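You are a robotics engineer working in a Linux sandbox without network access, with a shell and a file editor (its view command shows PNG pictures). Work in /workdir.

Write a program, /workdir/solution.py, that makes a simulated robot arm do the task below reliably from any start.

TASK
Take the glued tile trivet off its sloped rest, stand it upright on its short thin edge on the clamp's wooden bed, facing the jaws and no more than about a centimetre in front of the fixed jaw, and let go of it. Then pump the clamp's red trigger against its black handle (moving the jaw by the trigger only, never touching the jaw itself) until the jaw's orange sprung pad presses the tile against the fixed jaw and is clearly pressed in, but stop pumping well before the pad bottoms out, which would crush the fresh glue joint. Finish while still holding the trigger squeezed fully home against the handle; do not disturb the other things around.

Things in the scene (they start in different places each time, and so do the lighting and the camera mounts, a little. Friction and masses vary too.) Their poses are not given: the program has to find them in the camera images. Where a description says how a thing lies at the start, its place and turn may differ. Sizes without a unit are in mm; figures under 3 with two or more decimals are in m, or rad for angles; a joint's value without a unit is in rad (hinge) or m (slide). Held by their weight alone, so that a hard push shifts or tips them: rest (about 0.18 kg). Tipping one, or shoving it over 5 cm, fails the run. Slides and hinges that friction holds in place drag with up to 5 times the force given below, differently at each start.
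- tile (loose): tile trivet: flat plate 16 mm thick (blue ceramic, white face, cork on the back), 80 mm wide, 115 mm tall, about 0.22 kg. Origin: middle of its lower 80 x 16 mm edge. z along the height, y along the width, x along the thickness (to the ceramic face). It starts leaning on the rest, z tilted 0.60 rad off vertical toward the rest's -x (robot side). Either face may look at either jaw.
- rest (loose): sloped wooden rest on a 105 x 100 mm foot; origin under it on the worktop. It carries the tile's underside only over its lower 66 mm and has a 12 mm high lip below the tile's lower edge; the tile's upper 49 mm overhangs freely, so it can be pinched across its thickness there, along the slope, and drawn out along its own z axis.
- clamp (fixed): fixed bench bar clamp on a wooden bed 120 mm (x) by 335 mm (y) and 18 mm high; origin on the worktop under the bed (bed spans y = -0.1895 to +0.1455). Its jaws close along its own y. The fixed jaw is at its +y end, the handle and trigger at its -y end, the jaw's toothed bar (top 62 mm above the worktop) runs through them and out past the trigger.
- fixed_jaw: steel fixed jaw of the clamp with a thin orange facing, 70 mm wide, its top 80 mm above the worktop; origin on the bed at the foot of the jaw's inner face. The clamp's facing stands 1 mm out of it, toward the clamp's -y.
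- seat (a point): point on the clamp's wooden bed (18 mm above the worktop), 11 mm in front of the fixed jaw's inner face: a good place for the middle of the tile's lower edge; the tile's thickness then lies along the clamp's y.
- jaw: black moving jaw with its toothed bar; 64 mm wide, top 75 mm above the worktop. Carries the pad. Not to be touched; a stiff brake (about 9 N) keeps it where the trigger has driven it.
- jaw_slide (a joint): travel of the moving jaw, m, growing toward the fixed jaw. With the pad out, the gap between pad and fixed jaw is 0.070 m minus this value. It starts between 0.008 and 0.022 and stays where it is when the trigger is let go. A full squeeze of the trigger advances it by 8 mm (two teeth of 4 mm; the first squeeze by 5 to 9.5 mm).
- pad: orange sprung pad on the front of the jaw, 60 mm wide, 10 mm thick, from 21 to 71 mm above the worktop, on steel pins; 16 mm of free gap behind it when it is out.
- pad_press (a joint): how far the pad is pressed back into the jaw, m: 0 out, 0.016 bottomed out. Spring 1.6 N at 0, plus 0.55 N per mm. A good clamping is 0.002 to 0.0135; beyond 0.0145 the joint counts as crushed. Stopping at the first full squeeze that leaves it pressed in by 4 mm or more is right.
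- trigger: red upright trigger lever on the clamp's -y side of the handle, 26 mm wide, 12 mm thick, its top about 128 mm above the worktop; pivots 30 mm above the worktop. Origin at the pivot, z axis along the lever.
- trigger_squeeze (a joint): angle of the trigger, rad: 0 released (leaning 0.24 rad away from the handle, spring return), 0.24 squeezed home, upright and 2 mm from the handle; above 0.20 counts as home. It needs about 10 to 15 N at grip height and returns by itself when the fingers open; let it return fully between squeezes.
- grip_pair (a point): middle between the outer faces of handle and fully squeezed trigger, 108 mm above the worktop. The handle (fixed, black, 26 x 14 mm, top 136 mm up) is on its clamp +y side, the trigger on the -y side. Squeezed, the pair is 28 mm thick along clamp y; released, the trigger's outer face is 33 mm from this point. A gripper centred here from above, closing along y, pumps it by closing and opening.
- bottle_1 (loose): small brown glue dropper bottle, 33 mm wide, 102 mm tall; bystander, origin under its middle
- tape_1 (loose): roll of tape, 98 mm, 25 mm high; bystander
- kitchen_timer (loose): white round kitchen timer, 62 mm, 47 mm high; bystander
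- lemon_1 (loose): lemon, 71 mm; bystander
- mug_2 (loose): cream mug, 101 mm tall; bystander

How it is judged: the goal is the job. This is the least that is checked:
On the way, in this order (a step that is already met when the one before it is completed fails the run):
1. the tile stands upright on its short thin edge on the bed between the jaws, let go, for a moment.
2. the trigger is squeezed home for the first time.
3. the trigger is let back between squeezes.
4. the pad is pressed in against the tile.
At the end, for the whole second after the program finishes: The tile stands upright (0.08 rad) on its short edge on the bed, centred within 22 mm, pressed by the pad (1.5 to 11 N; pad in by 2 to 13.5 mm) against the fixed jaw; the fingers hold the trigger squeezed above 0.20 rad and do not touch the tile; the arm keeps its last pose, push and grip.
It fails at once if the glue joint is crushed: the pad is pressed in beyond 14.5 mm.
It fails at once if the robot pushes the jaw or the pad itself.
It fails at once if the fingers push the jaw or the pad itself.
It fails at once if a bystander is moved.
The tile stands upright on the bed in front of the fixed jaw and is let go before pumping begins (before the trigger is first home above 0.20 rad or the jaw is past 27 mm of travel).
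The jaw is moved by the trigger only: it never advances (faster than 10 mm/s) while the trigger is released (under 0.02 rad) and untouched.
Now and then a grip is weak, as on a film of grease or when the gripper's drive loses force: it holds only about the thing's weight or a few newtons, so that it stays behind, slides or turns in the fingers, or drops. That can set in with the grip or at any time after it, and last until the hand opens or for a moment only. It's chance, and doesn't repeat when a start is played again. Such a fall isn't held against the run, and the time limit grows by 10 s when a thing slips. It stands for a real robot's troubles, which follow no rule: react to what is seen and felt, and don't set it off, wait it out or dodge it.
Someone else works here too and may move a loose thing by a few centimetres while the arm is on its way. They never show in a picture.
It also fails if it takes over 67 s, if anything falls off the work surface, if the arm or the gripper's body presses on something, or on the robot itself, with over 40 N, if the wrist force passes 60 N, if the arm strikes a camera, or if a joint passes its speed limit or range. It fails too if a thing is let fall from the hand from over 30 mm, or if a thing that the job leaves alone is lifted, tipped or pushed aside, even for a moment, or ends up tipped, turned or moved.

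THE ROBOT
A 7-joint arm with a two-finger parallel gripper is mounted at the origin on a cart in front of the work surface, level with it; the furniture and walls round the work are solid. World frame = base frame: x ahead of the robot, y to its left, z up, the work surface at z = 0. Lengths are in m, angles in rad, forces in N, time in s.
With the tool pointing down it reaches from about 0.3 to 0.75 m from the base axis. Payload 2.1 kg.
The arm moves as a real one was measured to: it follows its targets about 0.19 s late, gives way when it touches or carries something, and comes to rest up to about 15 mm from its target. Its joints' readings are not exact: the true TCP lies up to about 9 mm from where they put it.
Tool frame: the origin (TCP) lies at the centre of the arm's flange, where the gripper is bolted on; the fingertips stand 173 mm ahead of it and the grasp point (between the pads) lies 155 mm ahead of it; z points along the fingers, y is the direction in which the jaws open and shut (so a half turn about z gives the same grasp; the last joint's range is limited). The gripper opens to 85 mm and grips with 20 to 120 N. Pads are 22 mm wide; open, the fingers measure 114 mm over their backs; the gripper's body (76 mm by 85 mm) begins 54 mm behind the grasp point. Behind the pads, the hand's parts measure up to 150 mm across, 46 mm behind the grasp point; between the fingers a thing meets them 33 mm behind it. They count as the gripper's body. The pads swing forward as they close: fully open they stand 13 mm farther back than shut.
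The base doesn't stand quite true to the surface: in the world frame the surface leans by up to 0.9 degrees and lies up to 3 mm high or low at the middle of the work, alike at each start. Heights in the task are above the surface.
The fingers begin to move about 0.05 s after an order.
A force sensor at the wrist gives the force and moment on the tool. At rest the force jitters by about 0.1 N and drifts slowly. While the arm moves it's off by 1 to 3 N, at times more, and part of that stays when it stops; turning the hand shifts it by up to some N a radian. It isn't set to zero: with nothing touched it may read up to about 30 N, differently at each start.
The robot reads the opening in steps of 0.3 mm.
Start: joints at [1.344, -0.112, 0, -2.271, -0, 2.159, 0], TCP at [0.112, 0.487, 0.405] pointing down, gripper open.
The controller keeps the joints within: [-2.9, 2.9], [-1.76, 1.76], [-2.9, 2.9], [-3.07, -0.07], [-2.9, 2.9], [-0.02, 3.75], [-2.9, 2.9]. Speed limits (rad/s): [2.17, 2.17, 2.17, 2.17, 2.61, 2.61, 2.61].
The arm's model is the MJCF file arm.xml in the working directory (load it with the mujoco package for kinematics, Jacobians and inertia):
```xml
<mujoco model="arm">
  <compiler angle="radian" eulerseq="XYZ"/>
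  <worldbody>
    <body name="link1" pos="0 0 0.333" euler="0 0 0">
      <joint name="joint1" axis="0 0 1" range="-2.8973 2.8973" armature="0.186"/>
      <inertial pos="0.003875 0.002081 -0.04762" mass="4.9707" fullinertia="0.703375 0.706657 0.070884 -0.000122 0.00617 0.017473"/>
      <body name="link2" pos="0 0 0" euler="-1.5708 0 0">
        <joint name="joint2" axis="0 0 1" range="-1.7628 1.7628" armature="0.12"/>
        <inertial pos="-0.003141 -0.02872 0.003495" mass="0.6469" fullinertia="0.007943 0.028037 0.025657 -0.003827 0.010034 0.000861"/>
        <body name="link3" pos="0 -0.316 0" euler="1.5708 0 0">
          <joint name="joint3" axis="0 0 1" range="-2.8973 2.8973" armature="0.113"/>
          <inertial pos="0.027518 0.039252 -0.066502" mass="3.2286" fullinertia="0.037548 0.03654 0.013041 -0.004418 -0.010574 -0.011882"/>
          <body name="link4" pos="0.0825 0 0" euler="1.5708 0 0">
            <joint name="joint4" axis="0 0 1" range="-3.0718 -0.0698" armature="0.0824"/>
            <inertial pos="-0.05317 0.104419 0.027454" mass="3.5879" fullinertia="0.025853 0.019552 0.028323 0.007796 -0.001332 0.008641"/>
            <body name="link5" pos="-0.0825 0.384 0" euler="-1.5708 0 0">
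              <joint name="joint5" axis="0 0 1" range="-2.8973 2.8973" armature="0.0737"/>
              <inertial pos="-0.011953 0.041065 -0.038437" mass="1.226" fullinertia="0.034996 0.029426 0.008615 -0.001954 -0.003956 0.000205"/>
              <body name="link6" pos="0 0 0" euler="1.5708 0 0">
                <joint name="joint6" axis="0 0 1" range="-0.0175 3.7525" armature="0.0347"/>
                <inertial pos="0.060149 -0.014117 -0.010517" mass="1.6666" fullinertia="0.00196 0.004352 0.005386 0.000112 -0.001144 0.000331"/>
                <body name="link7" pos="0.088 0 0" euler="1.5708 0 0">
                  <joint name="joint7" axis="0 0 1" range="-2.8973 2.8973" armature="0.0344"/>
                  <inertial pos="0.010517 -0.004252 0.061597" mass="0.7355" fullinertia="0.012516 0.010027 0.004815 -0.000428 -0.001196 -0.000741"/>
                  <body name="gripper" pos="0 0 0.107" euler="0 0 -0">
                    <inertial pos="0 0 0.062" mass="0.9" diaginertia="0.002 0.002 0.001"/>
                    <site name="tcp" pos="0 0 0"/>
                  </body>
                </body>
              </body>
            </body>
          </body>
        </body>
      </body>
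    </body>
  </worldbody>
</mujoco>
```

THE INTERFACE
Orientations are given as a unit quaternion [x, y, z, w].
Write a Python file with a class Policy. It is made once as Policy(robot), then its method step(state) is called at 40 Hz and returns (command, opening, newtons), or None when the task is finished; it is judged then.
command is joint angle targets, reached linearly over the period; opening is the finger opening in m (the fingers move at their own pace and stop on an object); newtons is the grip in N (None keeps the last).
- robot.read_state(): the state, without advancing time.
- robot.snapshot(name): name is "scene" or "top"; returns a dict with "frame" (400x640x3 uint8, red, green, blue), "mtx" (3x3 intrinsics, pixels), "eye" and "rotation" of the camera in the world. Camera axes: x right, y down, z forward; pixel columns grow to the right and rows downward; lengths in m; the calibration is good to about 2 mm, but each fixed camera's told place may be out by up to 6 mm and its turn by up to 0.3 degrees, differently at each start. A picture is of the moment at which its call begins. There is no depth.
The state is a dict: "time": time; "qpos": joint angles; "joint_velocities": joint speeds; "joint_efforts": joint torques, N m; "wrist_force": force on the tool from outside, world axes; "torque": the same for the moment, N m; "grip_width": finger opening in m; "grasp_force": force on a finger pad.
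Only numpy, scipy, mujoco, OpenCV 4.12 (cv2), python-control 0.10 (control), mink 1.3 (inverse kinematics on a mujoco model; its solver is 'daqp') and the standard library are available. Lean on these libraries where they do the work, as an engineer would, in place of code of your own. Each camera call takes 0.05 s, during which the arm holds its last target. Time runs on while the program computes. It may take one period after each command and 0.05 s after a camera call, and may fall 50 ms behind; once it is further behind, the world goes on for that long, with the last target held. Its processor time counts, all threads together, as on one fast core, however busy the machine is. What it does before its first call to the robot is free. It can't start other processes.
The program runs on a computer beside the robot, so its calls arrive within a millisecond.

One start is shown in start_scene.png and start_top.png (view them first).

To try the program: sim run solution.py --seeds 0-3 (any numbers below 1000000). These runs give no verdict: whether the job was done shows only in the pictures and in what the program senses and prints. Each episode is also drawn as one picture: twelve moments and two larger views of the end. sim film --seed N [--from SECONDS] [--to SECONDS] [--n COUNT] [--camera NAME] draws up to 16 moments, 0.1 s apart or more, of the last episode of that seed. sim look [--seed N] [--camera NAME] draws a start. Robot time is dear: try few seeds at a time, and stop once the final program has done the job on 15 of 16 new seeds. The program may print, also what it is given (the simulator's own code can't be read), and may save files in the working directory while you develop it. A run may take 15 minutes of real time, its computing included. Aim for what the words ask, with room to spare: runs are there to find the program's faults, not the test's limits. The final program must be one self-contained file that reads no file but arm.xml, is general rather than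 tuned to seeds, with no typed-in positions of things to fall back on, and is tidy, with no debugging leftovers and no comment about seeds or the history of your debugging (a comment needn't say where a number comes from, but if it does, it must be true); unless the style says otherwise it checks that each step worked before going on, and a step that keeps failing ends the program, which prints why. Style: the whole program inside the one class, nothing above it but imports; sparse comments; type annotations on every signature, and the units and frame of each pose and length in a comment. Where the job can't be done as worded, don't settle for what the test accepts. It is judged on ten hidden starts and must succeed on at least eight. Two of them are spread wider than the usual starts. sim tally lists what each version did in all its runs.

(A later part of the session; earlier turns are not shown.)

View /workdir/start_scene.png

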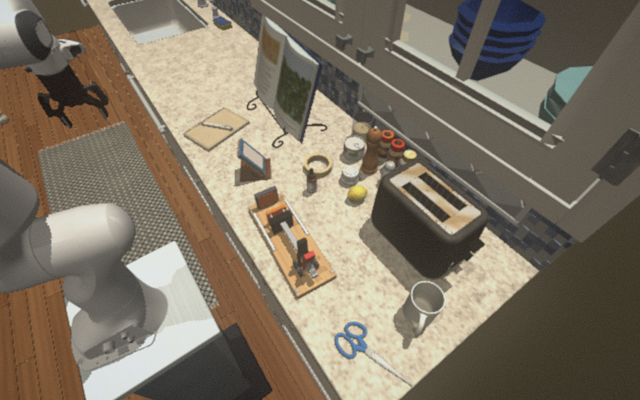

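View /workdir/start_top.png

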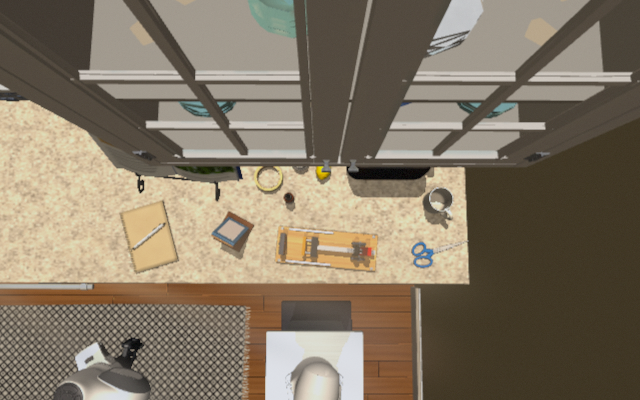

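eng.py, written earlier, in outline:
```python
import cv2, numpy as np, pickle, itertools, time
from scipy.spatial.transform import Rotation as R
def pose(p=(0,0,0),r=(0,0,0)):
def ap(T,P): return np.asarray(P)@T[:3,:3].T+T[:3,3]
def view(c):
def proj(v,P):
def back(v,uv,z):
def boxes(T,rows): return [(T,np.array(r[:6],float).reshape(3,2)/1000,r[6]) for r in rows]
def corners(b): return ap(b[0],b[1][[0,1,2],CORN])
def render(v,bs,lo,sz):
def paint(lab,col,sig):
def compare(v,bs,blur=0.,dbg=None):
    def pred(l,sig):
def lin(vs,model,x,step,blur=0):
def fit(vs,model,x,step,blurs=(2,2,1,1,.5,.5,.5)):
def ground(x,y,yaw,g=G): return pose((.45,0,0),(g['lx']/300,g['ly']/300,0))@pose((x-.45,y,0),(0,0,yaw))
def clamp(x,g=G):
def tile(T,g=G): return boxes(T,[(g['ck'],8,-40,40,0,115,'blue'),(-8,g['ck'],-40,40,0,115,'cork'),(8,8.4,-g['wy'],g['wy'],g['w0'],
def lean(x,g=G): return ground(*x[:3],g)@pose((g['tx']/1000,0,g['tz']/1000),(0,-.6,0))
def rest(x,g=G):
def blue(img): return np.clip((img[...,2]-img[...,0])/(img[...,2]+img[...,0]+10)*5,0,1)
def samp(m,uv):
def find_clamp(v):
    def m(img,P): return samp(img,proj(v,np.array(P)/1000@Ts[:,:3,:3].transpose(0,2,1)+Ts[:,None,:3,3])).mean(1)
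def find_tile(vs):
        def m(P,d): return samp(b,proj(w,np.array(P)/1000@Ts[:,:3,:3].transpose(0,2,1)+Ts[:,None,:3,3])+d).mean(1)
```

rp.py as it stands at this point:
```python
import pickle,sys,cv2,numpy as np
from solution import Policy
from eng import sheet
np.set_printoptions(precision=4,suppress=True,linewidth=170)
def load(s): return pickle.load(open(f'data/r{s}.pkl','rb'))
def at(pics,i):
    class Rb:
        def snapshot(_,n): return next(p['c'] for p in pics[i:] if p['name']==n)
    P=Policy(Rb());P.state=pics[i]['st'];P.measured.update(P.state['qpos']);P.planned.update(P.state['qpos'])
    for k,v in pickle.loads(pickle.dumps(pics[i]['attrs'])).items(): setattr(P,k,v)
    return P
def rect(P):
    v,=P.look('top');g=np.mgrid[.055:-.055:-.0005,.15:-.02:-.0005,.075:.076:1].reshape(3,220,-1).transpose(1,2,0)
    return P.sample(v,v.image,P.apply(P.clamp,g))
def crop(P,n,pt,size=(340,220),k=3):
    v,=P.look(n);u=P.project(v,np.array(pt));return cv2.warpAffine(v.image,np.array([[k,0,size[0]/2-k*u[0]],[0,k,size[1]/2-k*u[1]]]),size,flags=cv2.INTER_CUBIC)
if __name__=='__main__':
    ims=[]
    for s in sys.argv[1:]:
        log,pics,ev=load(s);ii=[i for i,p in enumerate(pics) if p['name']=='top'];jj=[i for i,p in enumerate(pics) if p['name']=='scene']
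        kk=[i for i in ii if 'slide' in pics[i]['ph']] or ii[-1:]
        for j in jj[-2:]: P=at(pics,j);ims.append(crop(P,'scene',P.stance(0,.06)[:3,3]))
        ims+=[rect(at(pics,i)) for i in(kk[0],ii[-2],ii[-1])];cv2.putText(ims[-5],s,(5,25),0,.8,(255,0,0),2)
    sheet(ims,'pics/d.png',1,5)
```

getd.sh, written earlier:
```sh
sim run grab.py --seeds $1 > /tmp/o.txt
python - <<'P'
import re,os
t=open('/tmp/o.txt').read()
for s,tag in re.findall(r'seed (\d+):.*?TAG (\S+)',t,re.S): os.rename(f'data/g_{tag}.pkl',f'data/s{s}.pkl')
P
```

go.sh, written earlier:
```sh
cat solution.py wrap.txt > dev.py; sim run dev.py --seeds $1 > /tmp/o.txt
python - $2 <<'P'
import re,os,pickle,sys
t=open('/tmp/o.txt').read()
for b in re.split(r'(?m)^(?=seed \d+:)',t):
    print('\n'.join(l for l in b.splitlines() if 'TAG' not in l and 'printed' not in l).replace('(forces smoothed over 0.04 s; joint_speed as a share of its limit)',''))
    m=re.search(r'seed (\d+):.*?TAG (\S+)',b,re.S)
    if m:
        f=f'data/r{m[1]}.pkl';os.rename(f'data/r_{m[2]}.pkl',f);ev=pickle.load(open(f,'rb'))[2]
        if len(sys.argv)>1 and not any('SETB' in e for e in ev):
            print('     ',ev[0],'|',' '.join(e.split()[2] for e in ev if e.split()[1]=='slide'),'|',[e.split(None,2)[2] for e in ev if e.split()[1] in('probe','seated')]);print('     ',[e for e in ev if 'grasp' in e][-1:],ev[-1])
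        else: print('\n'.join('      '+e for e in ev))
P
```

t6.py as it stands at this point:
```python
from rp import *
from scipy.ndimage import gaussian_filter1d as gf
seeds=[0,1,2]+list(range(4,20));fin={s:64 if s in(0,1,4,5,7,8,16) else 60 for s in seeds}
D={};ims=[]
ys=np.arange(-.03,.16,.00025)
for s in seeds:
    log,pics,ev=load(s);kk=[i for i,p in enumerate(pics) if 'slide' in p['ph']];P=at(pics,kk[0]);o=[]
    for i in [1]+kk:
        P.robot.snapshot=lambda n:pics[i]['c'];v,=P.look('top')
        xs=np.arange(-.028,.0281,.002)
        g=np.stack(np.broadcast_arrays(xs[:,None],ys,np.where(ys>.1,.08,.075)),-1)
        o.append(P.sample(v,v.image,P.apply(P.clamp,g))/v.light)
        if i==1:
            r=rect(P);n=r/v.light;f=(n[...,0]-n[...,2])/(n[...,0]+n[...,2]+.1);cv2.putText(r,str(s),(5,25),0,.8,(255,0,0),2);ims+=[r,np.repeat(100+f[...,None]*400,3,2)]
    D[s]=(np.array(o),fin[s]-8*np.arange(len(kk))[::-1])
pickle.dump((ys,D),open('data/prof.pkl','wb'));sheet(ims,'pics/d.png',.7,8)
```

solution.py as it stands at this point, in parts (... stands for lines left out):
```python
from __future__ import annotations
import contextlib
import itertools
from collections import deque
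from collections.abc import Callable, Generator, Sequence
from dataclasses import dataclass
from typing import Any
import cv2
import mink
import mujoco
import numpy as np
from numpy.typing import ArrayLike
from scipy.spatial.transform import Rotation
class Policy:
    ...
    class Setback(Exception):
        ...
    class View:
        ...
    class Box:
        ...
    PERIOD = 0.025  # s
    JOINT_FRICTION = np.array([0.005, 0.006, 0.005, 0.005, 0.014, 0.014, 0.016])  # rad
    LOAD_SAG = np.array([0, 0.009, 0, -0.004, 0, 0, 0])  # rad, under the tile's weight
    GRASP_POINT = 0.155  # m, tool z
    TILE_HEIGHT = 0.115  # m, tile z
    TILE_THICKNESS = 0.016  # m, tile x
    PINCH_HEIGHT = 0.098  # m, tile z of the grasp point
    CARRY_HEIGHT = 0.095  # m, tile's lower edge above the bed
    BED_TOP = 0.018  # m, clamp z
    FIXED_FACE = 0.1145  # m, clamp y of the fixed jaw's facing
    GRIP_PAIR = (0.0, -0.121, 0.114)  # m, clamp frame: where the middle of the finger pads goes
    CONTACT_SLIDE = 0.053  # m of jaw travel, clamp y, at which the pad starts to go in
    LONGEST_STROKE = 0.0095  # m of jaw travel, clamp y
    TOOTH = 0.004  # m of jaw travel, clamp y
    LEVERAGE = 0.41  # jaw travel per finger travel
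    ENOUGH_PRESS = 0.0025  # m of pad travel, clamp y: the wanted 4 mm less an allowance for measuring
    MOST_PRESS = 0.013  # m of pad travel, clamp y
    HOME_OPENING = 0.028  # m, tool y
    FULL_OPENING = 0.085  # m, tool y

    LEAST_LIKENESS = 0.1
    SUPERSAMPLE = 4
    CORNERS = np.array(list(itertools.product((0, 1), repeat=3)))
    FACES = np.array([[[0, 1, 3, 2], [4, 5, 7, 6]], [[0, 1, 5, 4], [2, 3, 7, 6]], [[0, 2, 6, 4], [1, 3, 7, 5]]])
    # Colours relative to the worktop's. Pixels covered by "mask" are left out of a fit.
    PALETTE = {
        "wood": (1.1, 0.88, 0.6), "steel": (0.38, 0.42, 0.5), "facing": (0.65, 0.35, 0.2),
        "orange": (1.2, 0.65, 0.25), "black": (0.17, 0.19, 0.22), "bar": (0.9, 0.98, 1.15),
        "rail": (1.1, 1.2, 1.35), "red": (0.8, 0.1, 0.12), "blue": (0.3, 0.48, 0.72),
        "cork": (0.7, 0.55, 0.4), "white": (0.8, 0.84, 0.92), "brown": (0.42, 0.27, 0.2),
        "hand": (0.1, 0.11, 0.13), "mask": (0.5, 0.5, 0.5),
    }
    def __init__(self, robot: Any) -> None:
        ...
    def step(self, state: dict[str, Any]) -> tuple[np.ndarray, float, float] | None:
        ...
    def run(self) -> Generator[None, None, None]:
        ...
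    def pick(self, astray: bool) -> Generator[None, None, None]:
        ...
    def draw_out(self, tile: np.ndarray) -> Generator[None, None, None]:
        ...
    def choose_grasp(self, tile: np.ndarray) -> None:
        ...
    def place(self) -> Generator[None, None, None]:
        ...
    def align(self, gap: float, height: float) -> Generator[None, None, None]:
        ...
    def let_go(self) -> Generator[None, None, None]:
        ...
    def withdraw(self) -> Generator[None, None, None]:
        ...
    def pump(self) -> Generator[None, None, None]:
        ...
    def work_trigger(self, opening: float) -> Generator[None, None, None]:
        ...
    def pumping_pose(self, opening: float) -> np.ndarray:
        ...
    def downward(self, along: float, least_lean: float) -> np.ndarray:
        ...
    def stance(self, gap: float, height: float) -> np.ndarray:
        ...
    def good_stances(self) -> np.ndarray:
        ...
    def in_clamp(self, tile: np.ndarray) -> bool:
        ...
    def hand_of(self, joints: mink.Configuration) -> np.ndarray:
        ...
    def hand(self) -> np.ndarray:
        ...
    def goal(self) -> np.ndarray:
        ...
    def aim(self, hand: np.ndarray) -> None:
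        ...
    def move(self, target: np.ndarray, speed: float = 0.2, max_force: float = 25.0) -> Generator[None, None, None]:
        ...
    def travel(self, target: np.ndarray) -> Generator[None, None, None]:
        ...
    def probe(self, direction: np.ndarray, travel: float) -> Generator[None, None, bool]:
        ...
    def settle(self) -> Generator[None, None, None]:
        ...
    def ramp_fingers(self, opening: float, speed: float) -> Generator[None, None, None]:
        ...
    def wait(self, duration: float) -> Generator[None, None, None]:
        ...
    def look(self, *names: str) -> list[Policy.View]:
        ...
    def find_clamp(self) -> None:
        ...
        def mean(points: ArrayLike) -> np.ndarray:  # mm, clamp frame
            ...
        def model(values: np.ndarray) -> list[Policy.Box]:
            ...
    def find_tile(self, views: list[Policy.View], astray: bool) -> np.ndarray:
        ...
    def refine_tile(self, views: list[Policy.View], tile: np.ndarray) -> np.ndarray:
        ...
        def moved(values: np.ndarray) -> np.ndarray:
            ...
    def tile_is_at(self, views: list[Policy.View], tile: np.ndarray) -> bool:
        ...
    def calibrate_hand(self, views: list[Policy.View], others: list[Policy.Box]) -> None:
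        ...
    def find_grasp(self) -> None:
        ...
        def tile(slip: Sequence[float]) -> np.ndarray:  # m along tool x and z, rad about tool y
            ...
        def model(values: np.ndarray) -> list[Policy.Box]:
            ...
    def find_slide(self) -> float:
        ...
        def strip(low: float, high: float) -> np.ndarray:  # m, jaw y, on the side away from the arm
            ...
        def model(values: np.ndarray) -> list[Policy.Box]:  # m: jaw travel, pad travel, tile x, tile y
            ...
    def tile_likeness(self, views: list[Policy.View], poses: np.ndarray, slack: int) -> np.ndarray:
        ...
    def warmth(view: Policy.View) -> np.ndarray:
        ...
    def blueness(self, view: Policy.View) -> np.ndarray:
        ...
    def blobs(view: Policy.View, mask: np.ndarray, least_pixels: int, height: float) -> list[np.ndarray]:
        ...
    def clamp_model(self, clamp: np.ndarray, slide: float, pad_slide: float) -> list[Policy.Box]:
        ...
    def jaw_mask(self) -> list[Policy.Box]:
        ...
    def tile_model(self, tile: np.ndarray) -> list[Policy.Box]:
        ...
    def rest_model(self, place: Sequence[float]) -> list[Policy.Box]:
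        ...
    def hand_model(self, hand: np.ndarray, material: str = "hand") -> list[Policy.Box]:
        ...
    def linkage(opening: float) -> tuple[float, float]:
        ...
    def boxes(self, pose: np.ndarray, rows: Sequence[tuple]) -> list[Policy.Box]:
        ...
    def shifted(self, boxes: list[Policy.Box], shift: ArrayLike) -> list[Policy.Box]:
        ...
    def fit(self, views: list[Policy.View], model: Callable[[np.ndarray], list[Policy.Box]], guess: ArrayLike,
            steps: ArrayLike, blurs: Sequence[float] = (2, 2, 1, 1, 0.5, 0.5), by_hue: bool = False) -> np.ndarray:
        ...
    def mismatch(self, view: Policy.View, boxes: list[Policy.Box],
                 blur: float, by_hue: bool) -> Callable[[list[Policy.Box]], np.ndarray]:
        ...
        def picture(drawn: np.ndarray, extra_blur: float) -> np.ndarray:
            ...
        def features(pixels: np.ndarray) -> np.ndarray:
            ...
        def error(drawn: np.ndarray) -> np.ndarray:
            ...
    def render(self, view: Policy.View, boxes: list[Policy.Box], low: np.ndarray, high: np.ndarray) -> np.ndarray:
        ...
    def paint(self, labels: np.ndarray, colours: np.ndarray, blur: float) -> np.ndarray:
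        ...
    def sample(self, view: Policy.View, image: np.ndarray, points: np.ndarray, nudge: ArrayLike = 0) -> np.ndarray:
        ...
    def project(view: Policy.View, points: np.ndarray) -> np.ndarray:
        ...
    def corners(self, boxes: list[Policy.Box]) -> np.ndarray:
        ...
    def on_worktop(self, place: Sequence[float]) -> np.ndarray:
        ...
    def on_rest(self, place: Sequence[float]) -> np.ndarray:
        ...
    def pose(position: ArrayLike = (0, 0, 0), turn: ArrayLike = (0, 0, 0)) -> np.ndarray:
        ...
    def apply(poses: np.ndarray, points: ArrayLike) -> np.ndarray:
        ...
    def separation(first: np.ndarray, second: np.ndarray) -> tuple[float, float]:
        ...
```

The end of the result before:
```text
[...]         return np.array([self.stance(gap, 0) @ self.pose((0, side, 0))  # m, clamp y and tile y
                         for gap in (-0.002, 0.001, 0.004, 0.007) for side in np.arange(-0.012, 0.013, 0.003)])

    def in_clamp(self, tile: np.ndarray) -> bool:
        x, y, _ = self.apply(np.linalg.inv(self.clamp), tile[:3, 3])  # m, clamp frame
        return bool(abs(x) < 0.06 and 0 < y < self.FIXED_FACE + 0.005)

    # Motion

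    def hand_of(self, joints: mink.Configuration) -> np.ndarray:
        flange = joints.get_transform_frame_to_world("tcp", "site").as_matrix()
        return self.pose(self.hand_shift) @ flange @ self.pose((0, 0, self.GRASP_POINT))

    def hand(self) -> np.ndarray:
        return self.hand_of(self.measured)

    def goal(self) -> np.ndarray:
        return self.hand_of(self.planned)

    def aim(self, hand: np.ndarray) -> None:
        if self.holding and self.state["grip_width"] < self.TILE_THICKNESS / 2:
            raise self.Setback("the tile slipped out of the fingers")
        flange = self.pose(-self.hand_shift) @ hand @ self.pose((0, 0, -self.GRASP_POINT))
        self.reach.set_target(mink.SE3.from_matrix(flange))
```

```bash
cd /workdir; sed -i 's/LEAST_LIKENESS = 0.1$/LEAST_LIKENESS = 0.12/' solution.py; for r in 500-507 508-515; do sim run solution.py --seeds $r | grep -v -e printed -e drawn | sed 's/(forces smoothed.*limit)//'; done; python - <<'E'
import cv2,glob,numpy as np
from eng import sheet
ims=[]
for s in range(500,516):
    im=cv2.imread(glob.glob(f'pics/film_*_{s}.png')[0])[865:995,225:425,::-1];im=cv2.resize(im,None,fx=2.4,fy=2.4,interpolation=cv2.INTER_CUBIC);cv2.putText(im,str(s),(5,25),0,.8,(255,0,0),2);ims.append(im)
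sheet(ims,'pics/d.png',1,4)
E
sim tally
```

View /workdir/pics/d.png

```text
seed 500: ran (38.48 s, 2.25 s of it while the program computed)
  peaks : {'wrist_N': 8.26, 'joint_speed': 0.42}
    Clamped: the pad is pressed in by 4.2 mm.
seed 501: ran (36.17 s, 2.04 s of it while the program computed)
  peaks : {'wrist_N': 10.68, 'joint_speed': 0.36}
    Clamped: the pad is pressed in by 4.5 mm.
seed 502: ran (37.83 s, 2.1 s of it while the program computed)
  peaks : {'wrist_N': 9.07, 'joint_speed': 0.31}
    Clamped: the pad is pressed in by 4.8 mm.
seed 503: ran (35.76 s, 2.03 s of it while the program computed)
  peaks : {'wrist_N': 9.81, 'joint_speed': 0.37}
    Clamped: the pad is pressed in by 8.0 mm.
seed 504: ran (37.81 s, 2.26 s of it while the program computed)
  peaks : {'wrist_N': 10.03, 'joint_speed': 0.35}
    Clamped: the pad is pressed in by 9.1 mm.
seed 505: ran (38.63 s, 2.66 s of it while the program computed)
  peaks : {'wrist_N': 11.01, 'joint_speed': 0.47}
    Clamped: the pad is pressed in by 8.3 mm.
seed 506: ran (36.0 s, 2.17 s of it while the program computed)
  peaks : {'wrist_N': 9.85, 'joint_speed': 0.34}
    Clamped: the pad is pressed in by 8.4 mm.
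seed 507: ran (39.88 s, 2.17 s of it while the program computed)
  peaks : {'wrist_N': 10.92, 'joint_speed': 0.35}
    Clamped: the pad is pressed in by 7.9 mm.
8 run
seed 508: ran (39.04 s, 2.17 s of it while the program computed)
  peaks : {'wrist_N': 9.31, 'joint_speed': 0.4}
    Clamped: the pad is pressed in by 4.9 mm.
seed 509: ran (39.01 s, 2.21 s of it while the program computed)
  peaks : {'wrist_N': 10.55, 'joint_speed': 0.38}
    Clamped: the pad is pressed in by 7.9 mm.
seed 510: ran (37.38 s, 1.98 s of it while the program computed)
  peaks : {'wrist_N': 9.83, 'joint_speed': 0.43}
    Clamped: the pad is pressed in by 5.3 mm.
seed 511: ran (35.41 s, 2.38 s of it while the program computed)
  peaks : {'wrist_N': 9.67, 'joint_speed': 0.38}
    Clamped: the pad is pressed in by 4.1 mm.
seed 512: ran (38.84 s, 2.12 s of it while the program computed)
  peaks : {'wrist_N': 10.2, 'joint_speed': 0.37}
    Clamped: the pad is pressed in by 3.7 mm.
seed 513: ran (38.37 s, 2.22 s of it while the program computed)
  peaks : {'wrist_N': 9.08, 'joint_speed': 0.35}
    Clamped: the pad is pressed in by 8.4 mm.
seed 514: ran (40.93 s, 2.48 s of it while the program computed)
  peaks : {'wrist_N': 9.06, 'joint_speed': 0.3}
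    Clamped: the pad is pressed in by 8.4 mm.
seed 515: ran (37.13 s, 2.28 s of it while the program computed)
  peaks : {'wrist_N': 10.26, 'joint_speed': 0.42}
    Clamped: the pad is pressed in by 3.3 mm.
8 run
versions 1-1: 16 runs
version 2, ex.py: 1 runs, on seeds 3; peak wrist force 14 N, highest fall 0 mm, largest shift of a thing to be left alone 12 mm
version 3, dev.py: 3 runs, on seeds 0-2; peak wrist force 10 N, highest fall 0 mm, largest shift of a thing to be left alone 9 mm
version 4, dev.py: 6 runs, on seeds 4-9; peak wrist force 11 N, highest fall 0 mm, largest shift of a thing to be left alone 5 mm
version 5, dev.py: 10 runs, on seeds 10-19; peak wrist force 11 N, highest fall 0 mm, largest shift of a thing to be left alone 3 mm
version 6, dev.py: 1 runs, on seeds 20; peak wrist force 34 N, highest fall 0 mm, largest shift of a thing to be left alone 5 mm
version 7, dev.py: 1 runs, on seeds 21; peak wrist force 8 N, highest fall 65 mm, largest shift of a thing to be left alone 4 mm
version 8, dev.py: 1 runs, on seeds 22; peak wrist force 12 N, highest fall 0 mm, largest shift of a thing to be left alone 0 mm
version 9, dev.py: 1 runs, on seeds 23; peak wrist force 7 N, highest fall 0 mm, largest shift of a thing to be left alone 0 mm
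version 10, grab.py: 30 runs, on seeds 100-129; peak wrist force 0 N, highest fall 0 mm, largest shift of a thing to be left alone 0 mm
version 11, dev.py: 1 runs, on seeds 20; peak wrist force 11 N, highest fall 0 mm, largest shift of a thing to be left alone 1 mm
version 12, dev.py: 4 runs, on seeds 117-118,125-126; peak wrist force 10 N, highest fall 0 mm, largest shift of a thing to be left alone 1 mm
version 13, solution.py as it stands: 16 runs, on seeds 500-515; peak wrist force 11 N, highest fall 0 mm, largest shift of a thing to be left alone 4 mm
```

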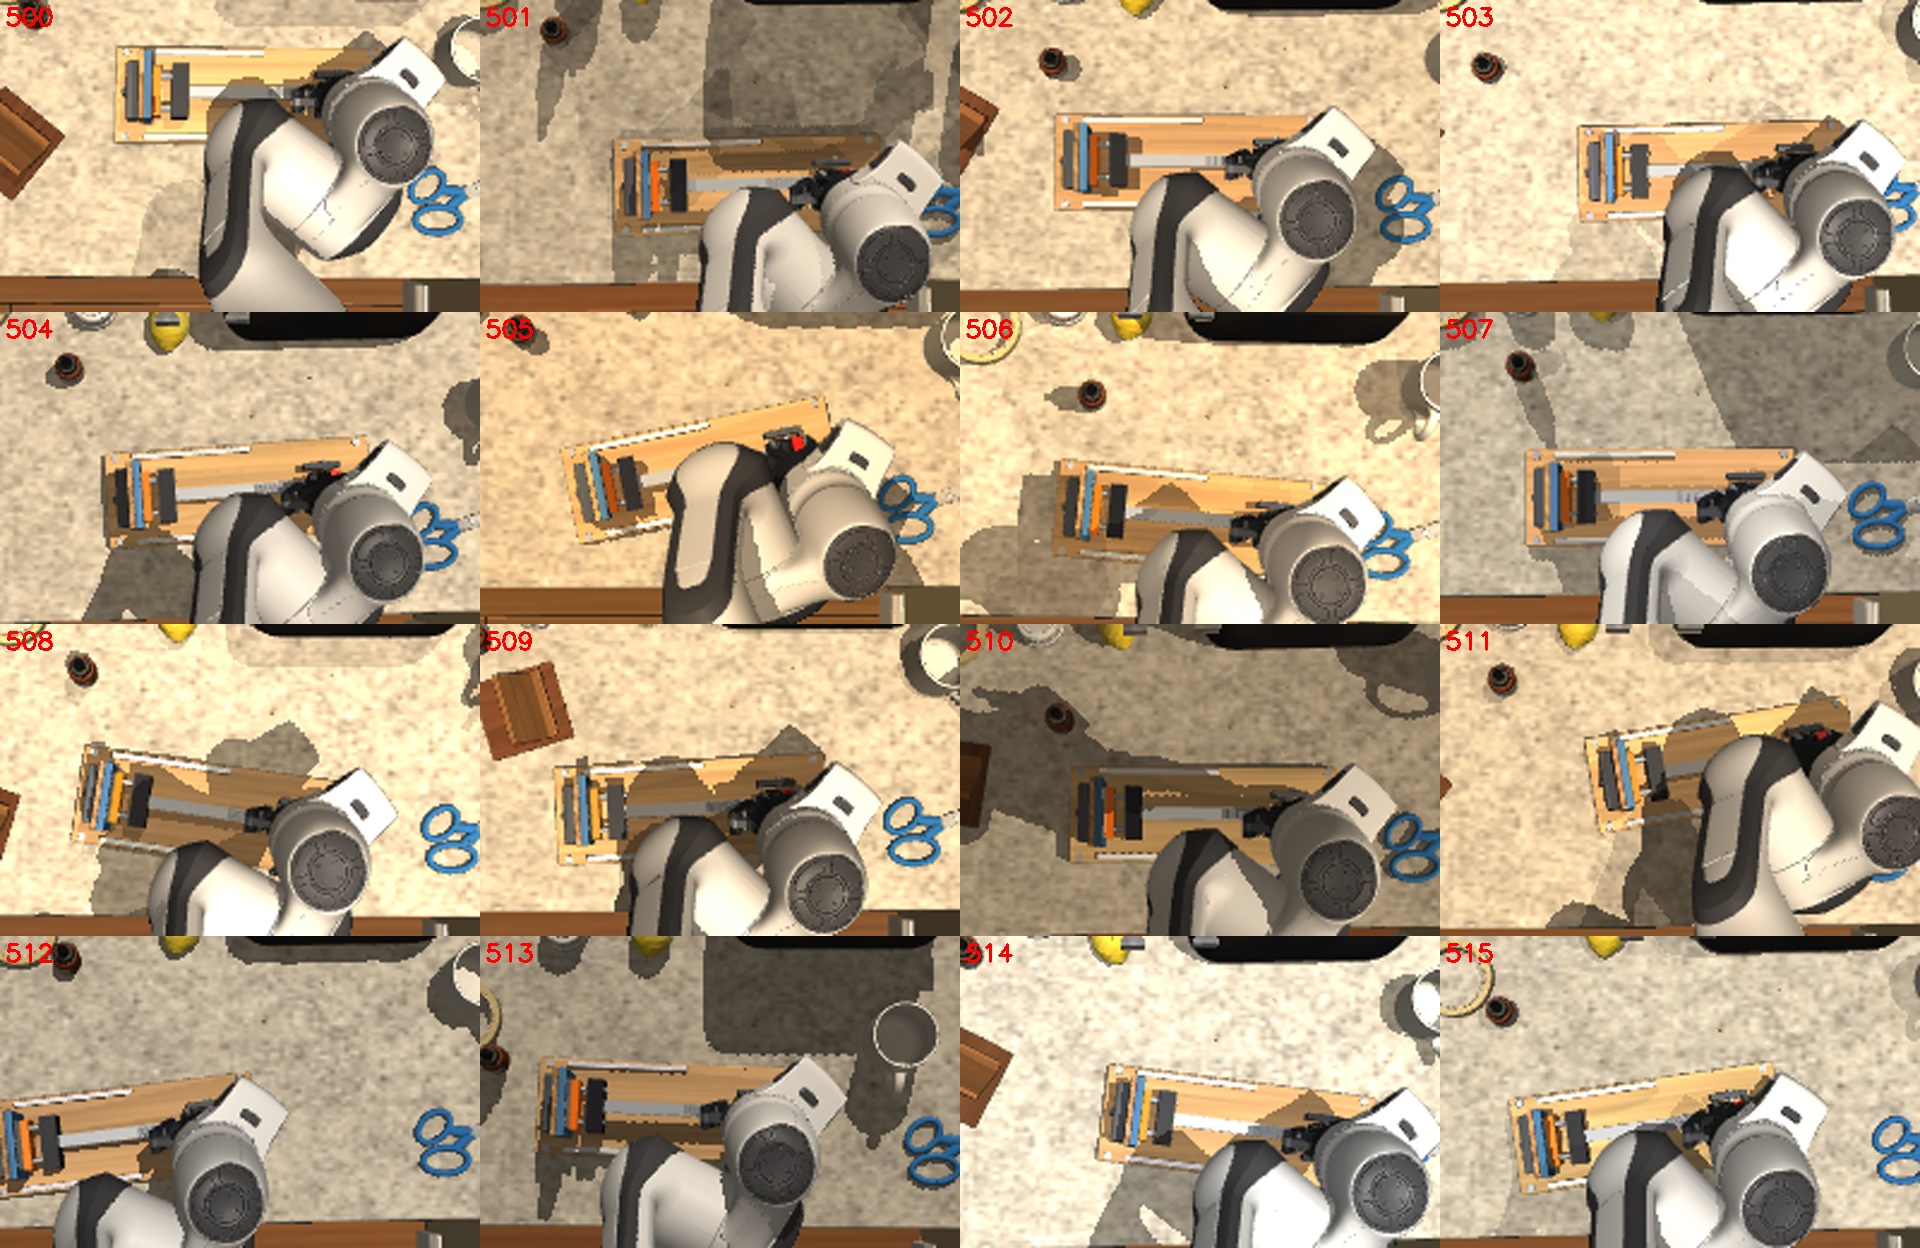

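```bash
cd /workdir; python - <<'E'
from rp import *
import glob
def ov(a,b):
    a,b=a.mean(2),b.mean(2);return np.dstack([a,b,b])
p=pickle.load(open('data/ex_0.41397.pkl','rb'))[1];ims=[cv2.resize(ov(p['start']['top']['frame'],p['sq6']['top']['frame'])[150:280,190:390],(480,312))]
for s in(0,1,2): p=load(s)[1];ims.append(cv2.resize(ov(p[1]['c']['frame'],p[-1]['c']['frame'])[150:280,190:390],(480,312)))
for s in range(500,516):
    im=cv2.imread(glob.glob(f'pics/film_*_{s}.png')[0]);ims.append(cv2.resize(ov(im[:225,:300],im[225:450,300:600])[55:185,70:270],(480,312),interpolation=cv2.INTER_CUBIC))
sheet(ims,'pics/d.png',1,4)
E
mkdir -p dev; mv t[0-9]*.py k.py z.py v.py ex.* eng.py ed.py rp.py pl.py grab.py getd.sh go.sh *.txt dev.py data dev/; ls
```

View /workdir/pics/d.png

```text
arm.xml
dev
pics
solution.py
start_scene.png
start_top.png
mv: cannot stat 'ex.txt': No such file or directory
```

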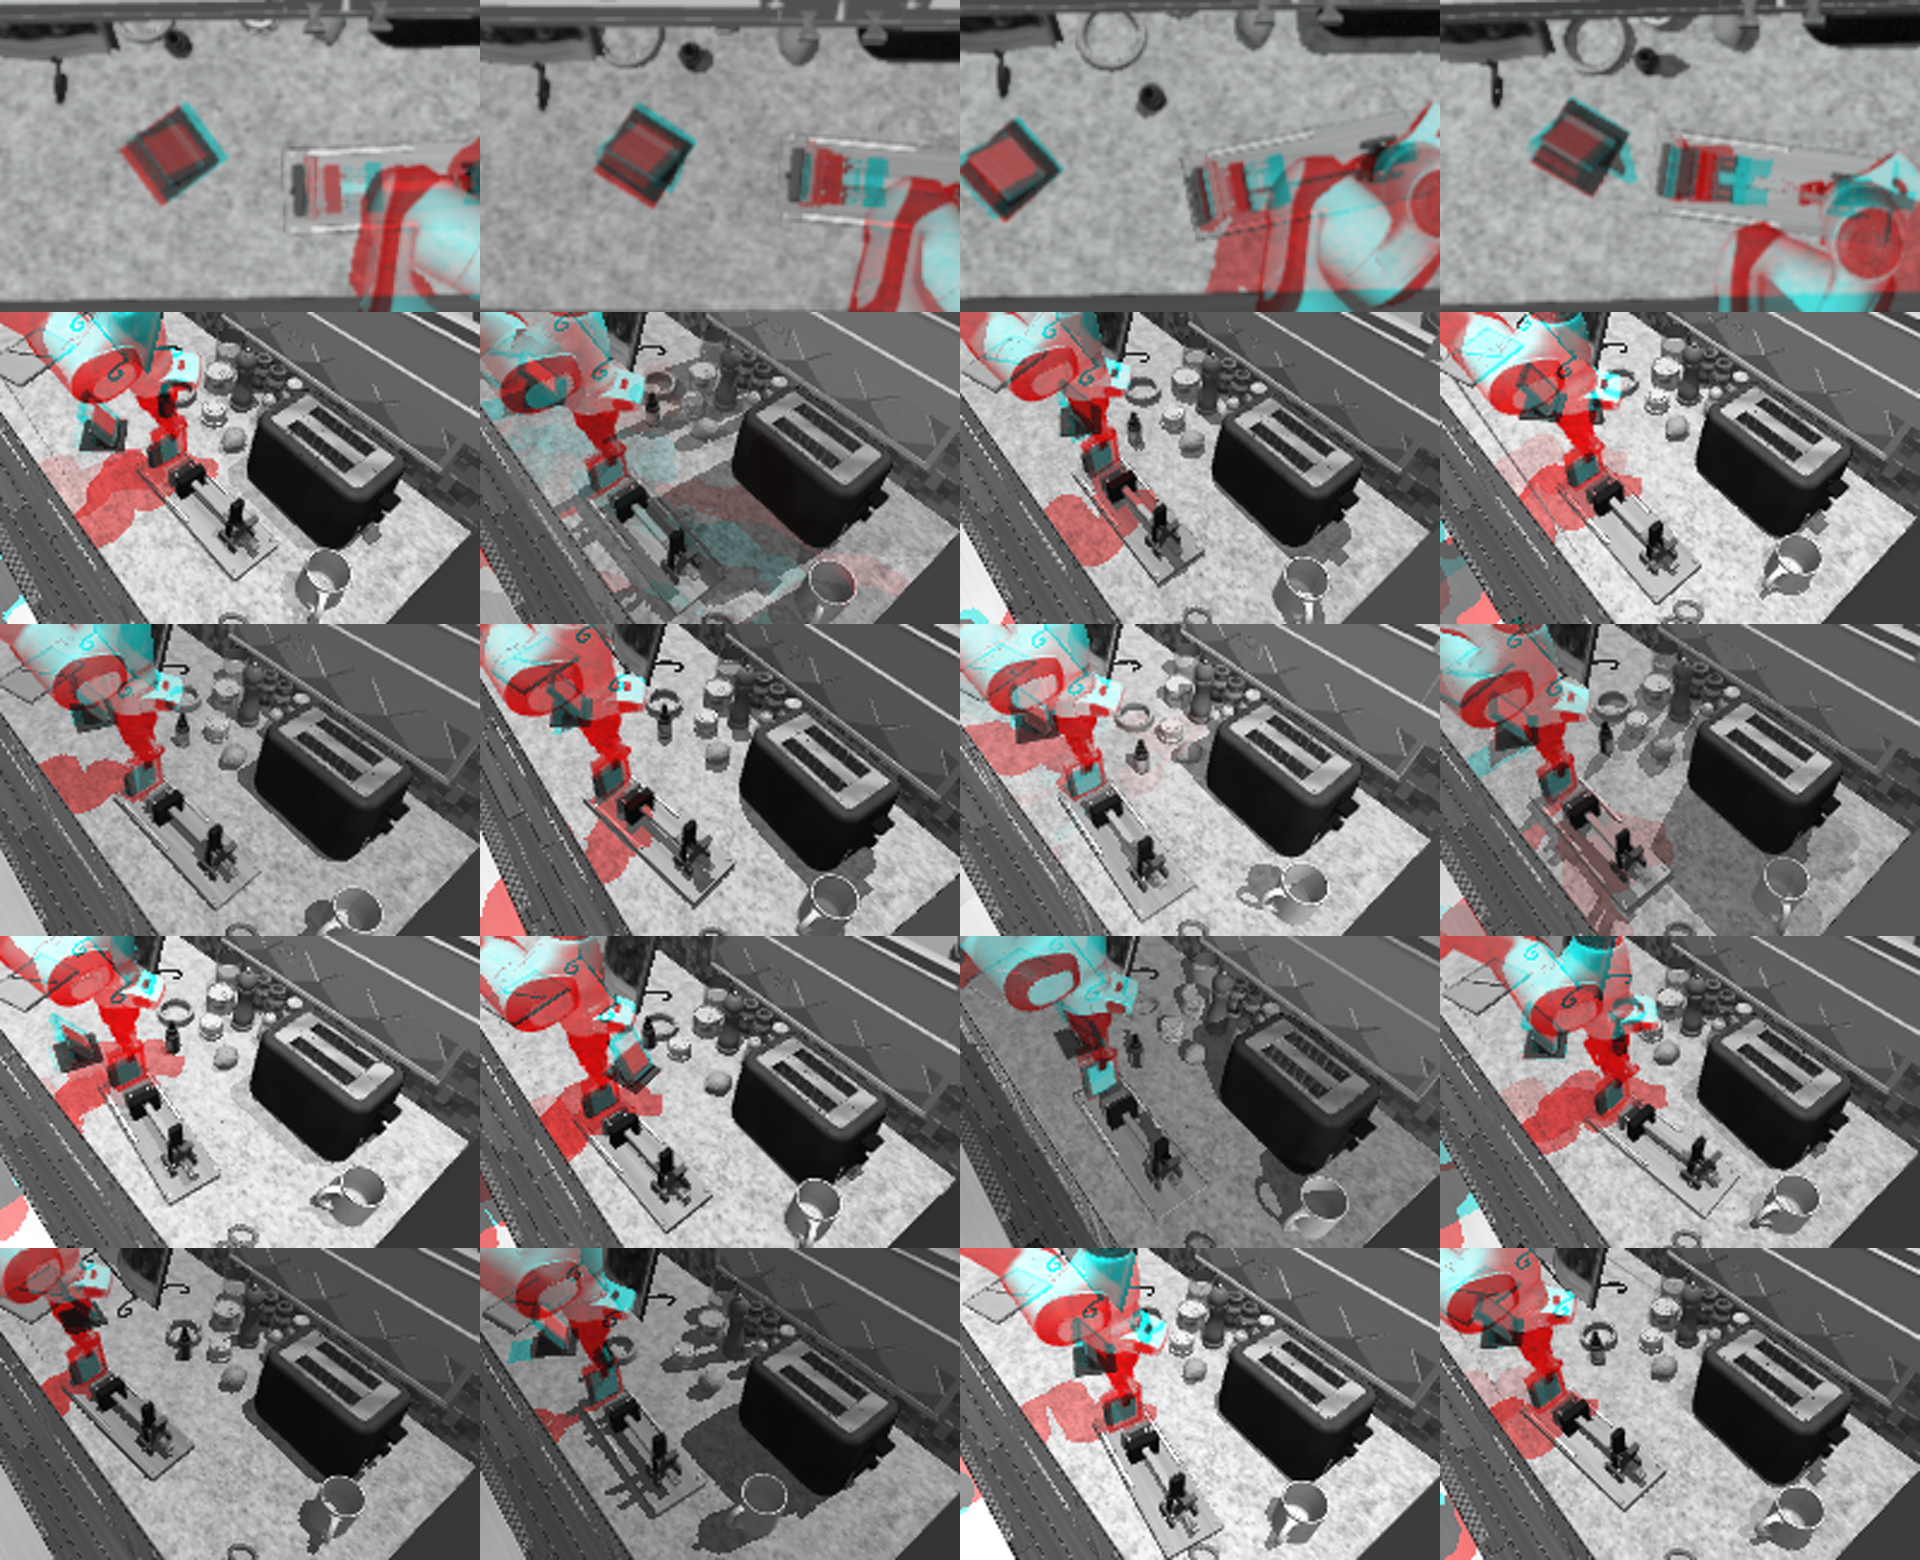

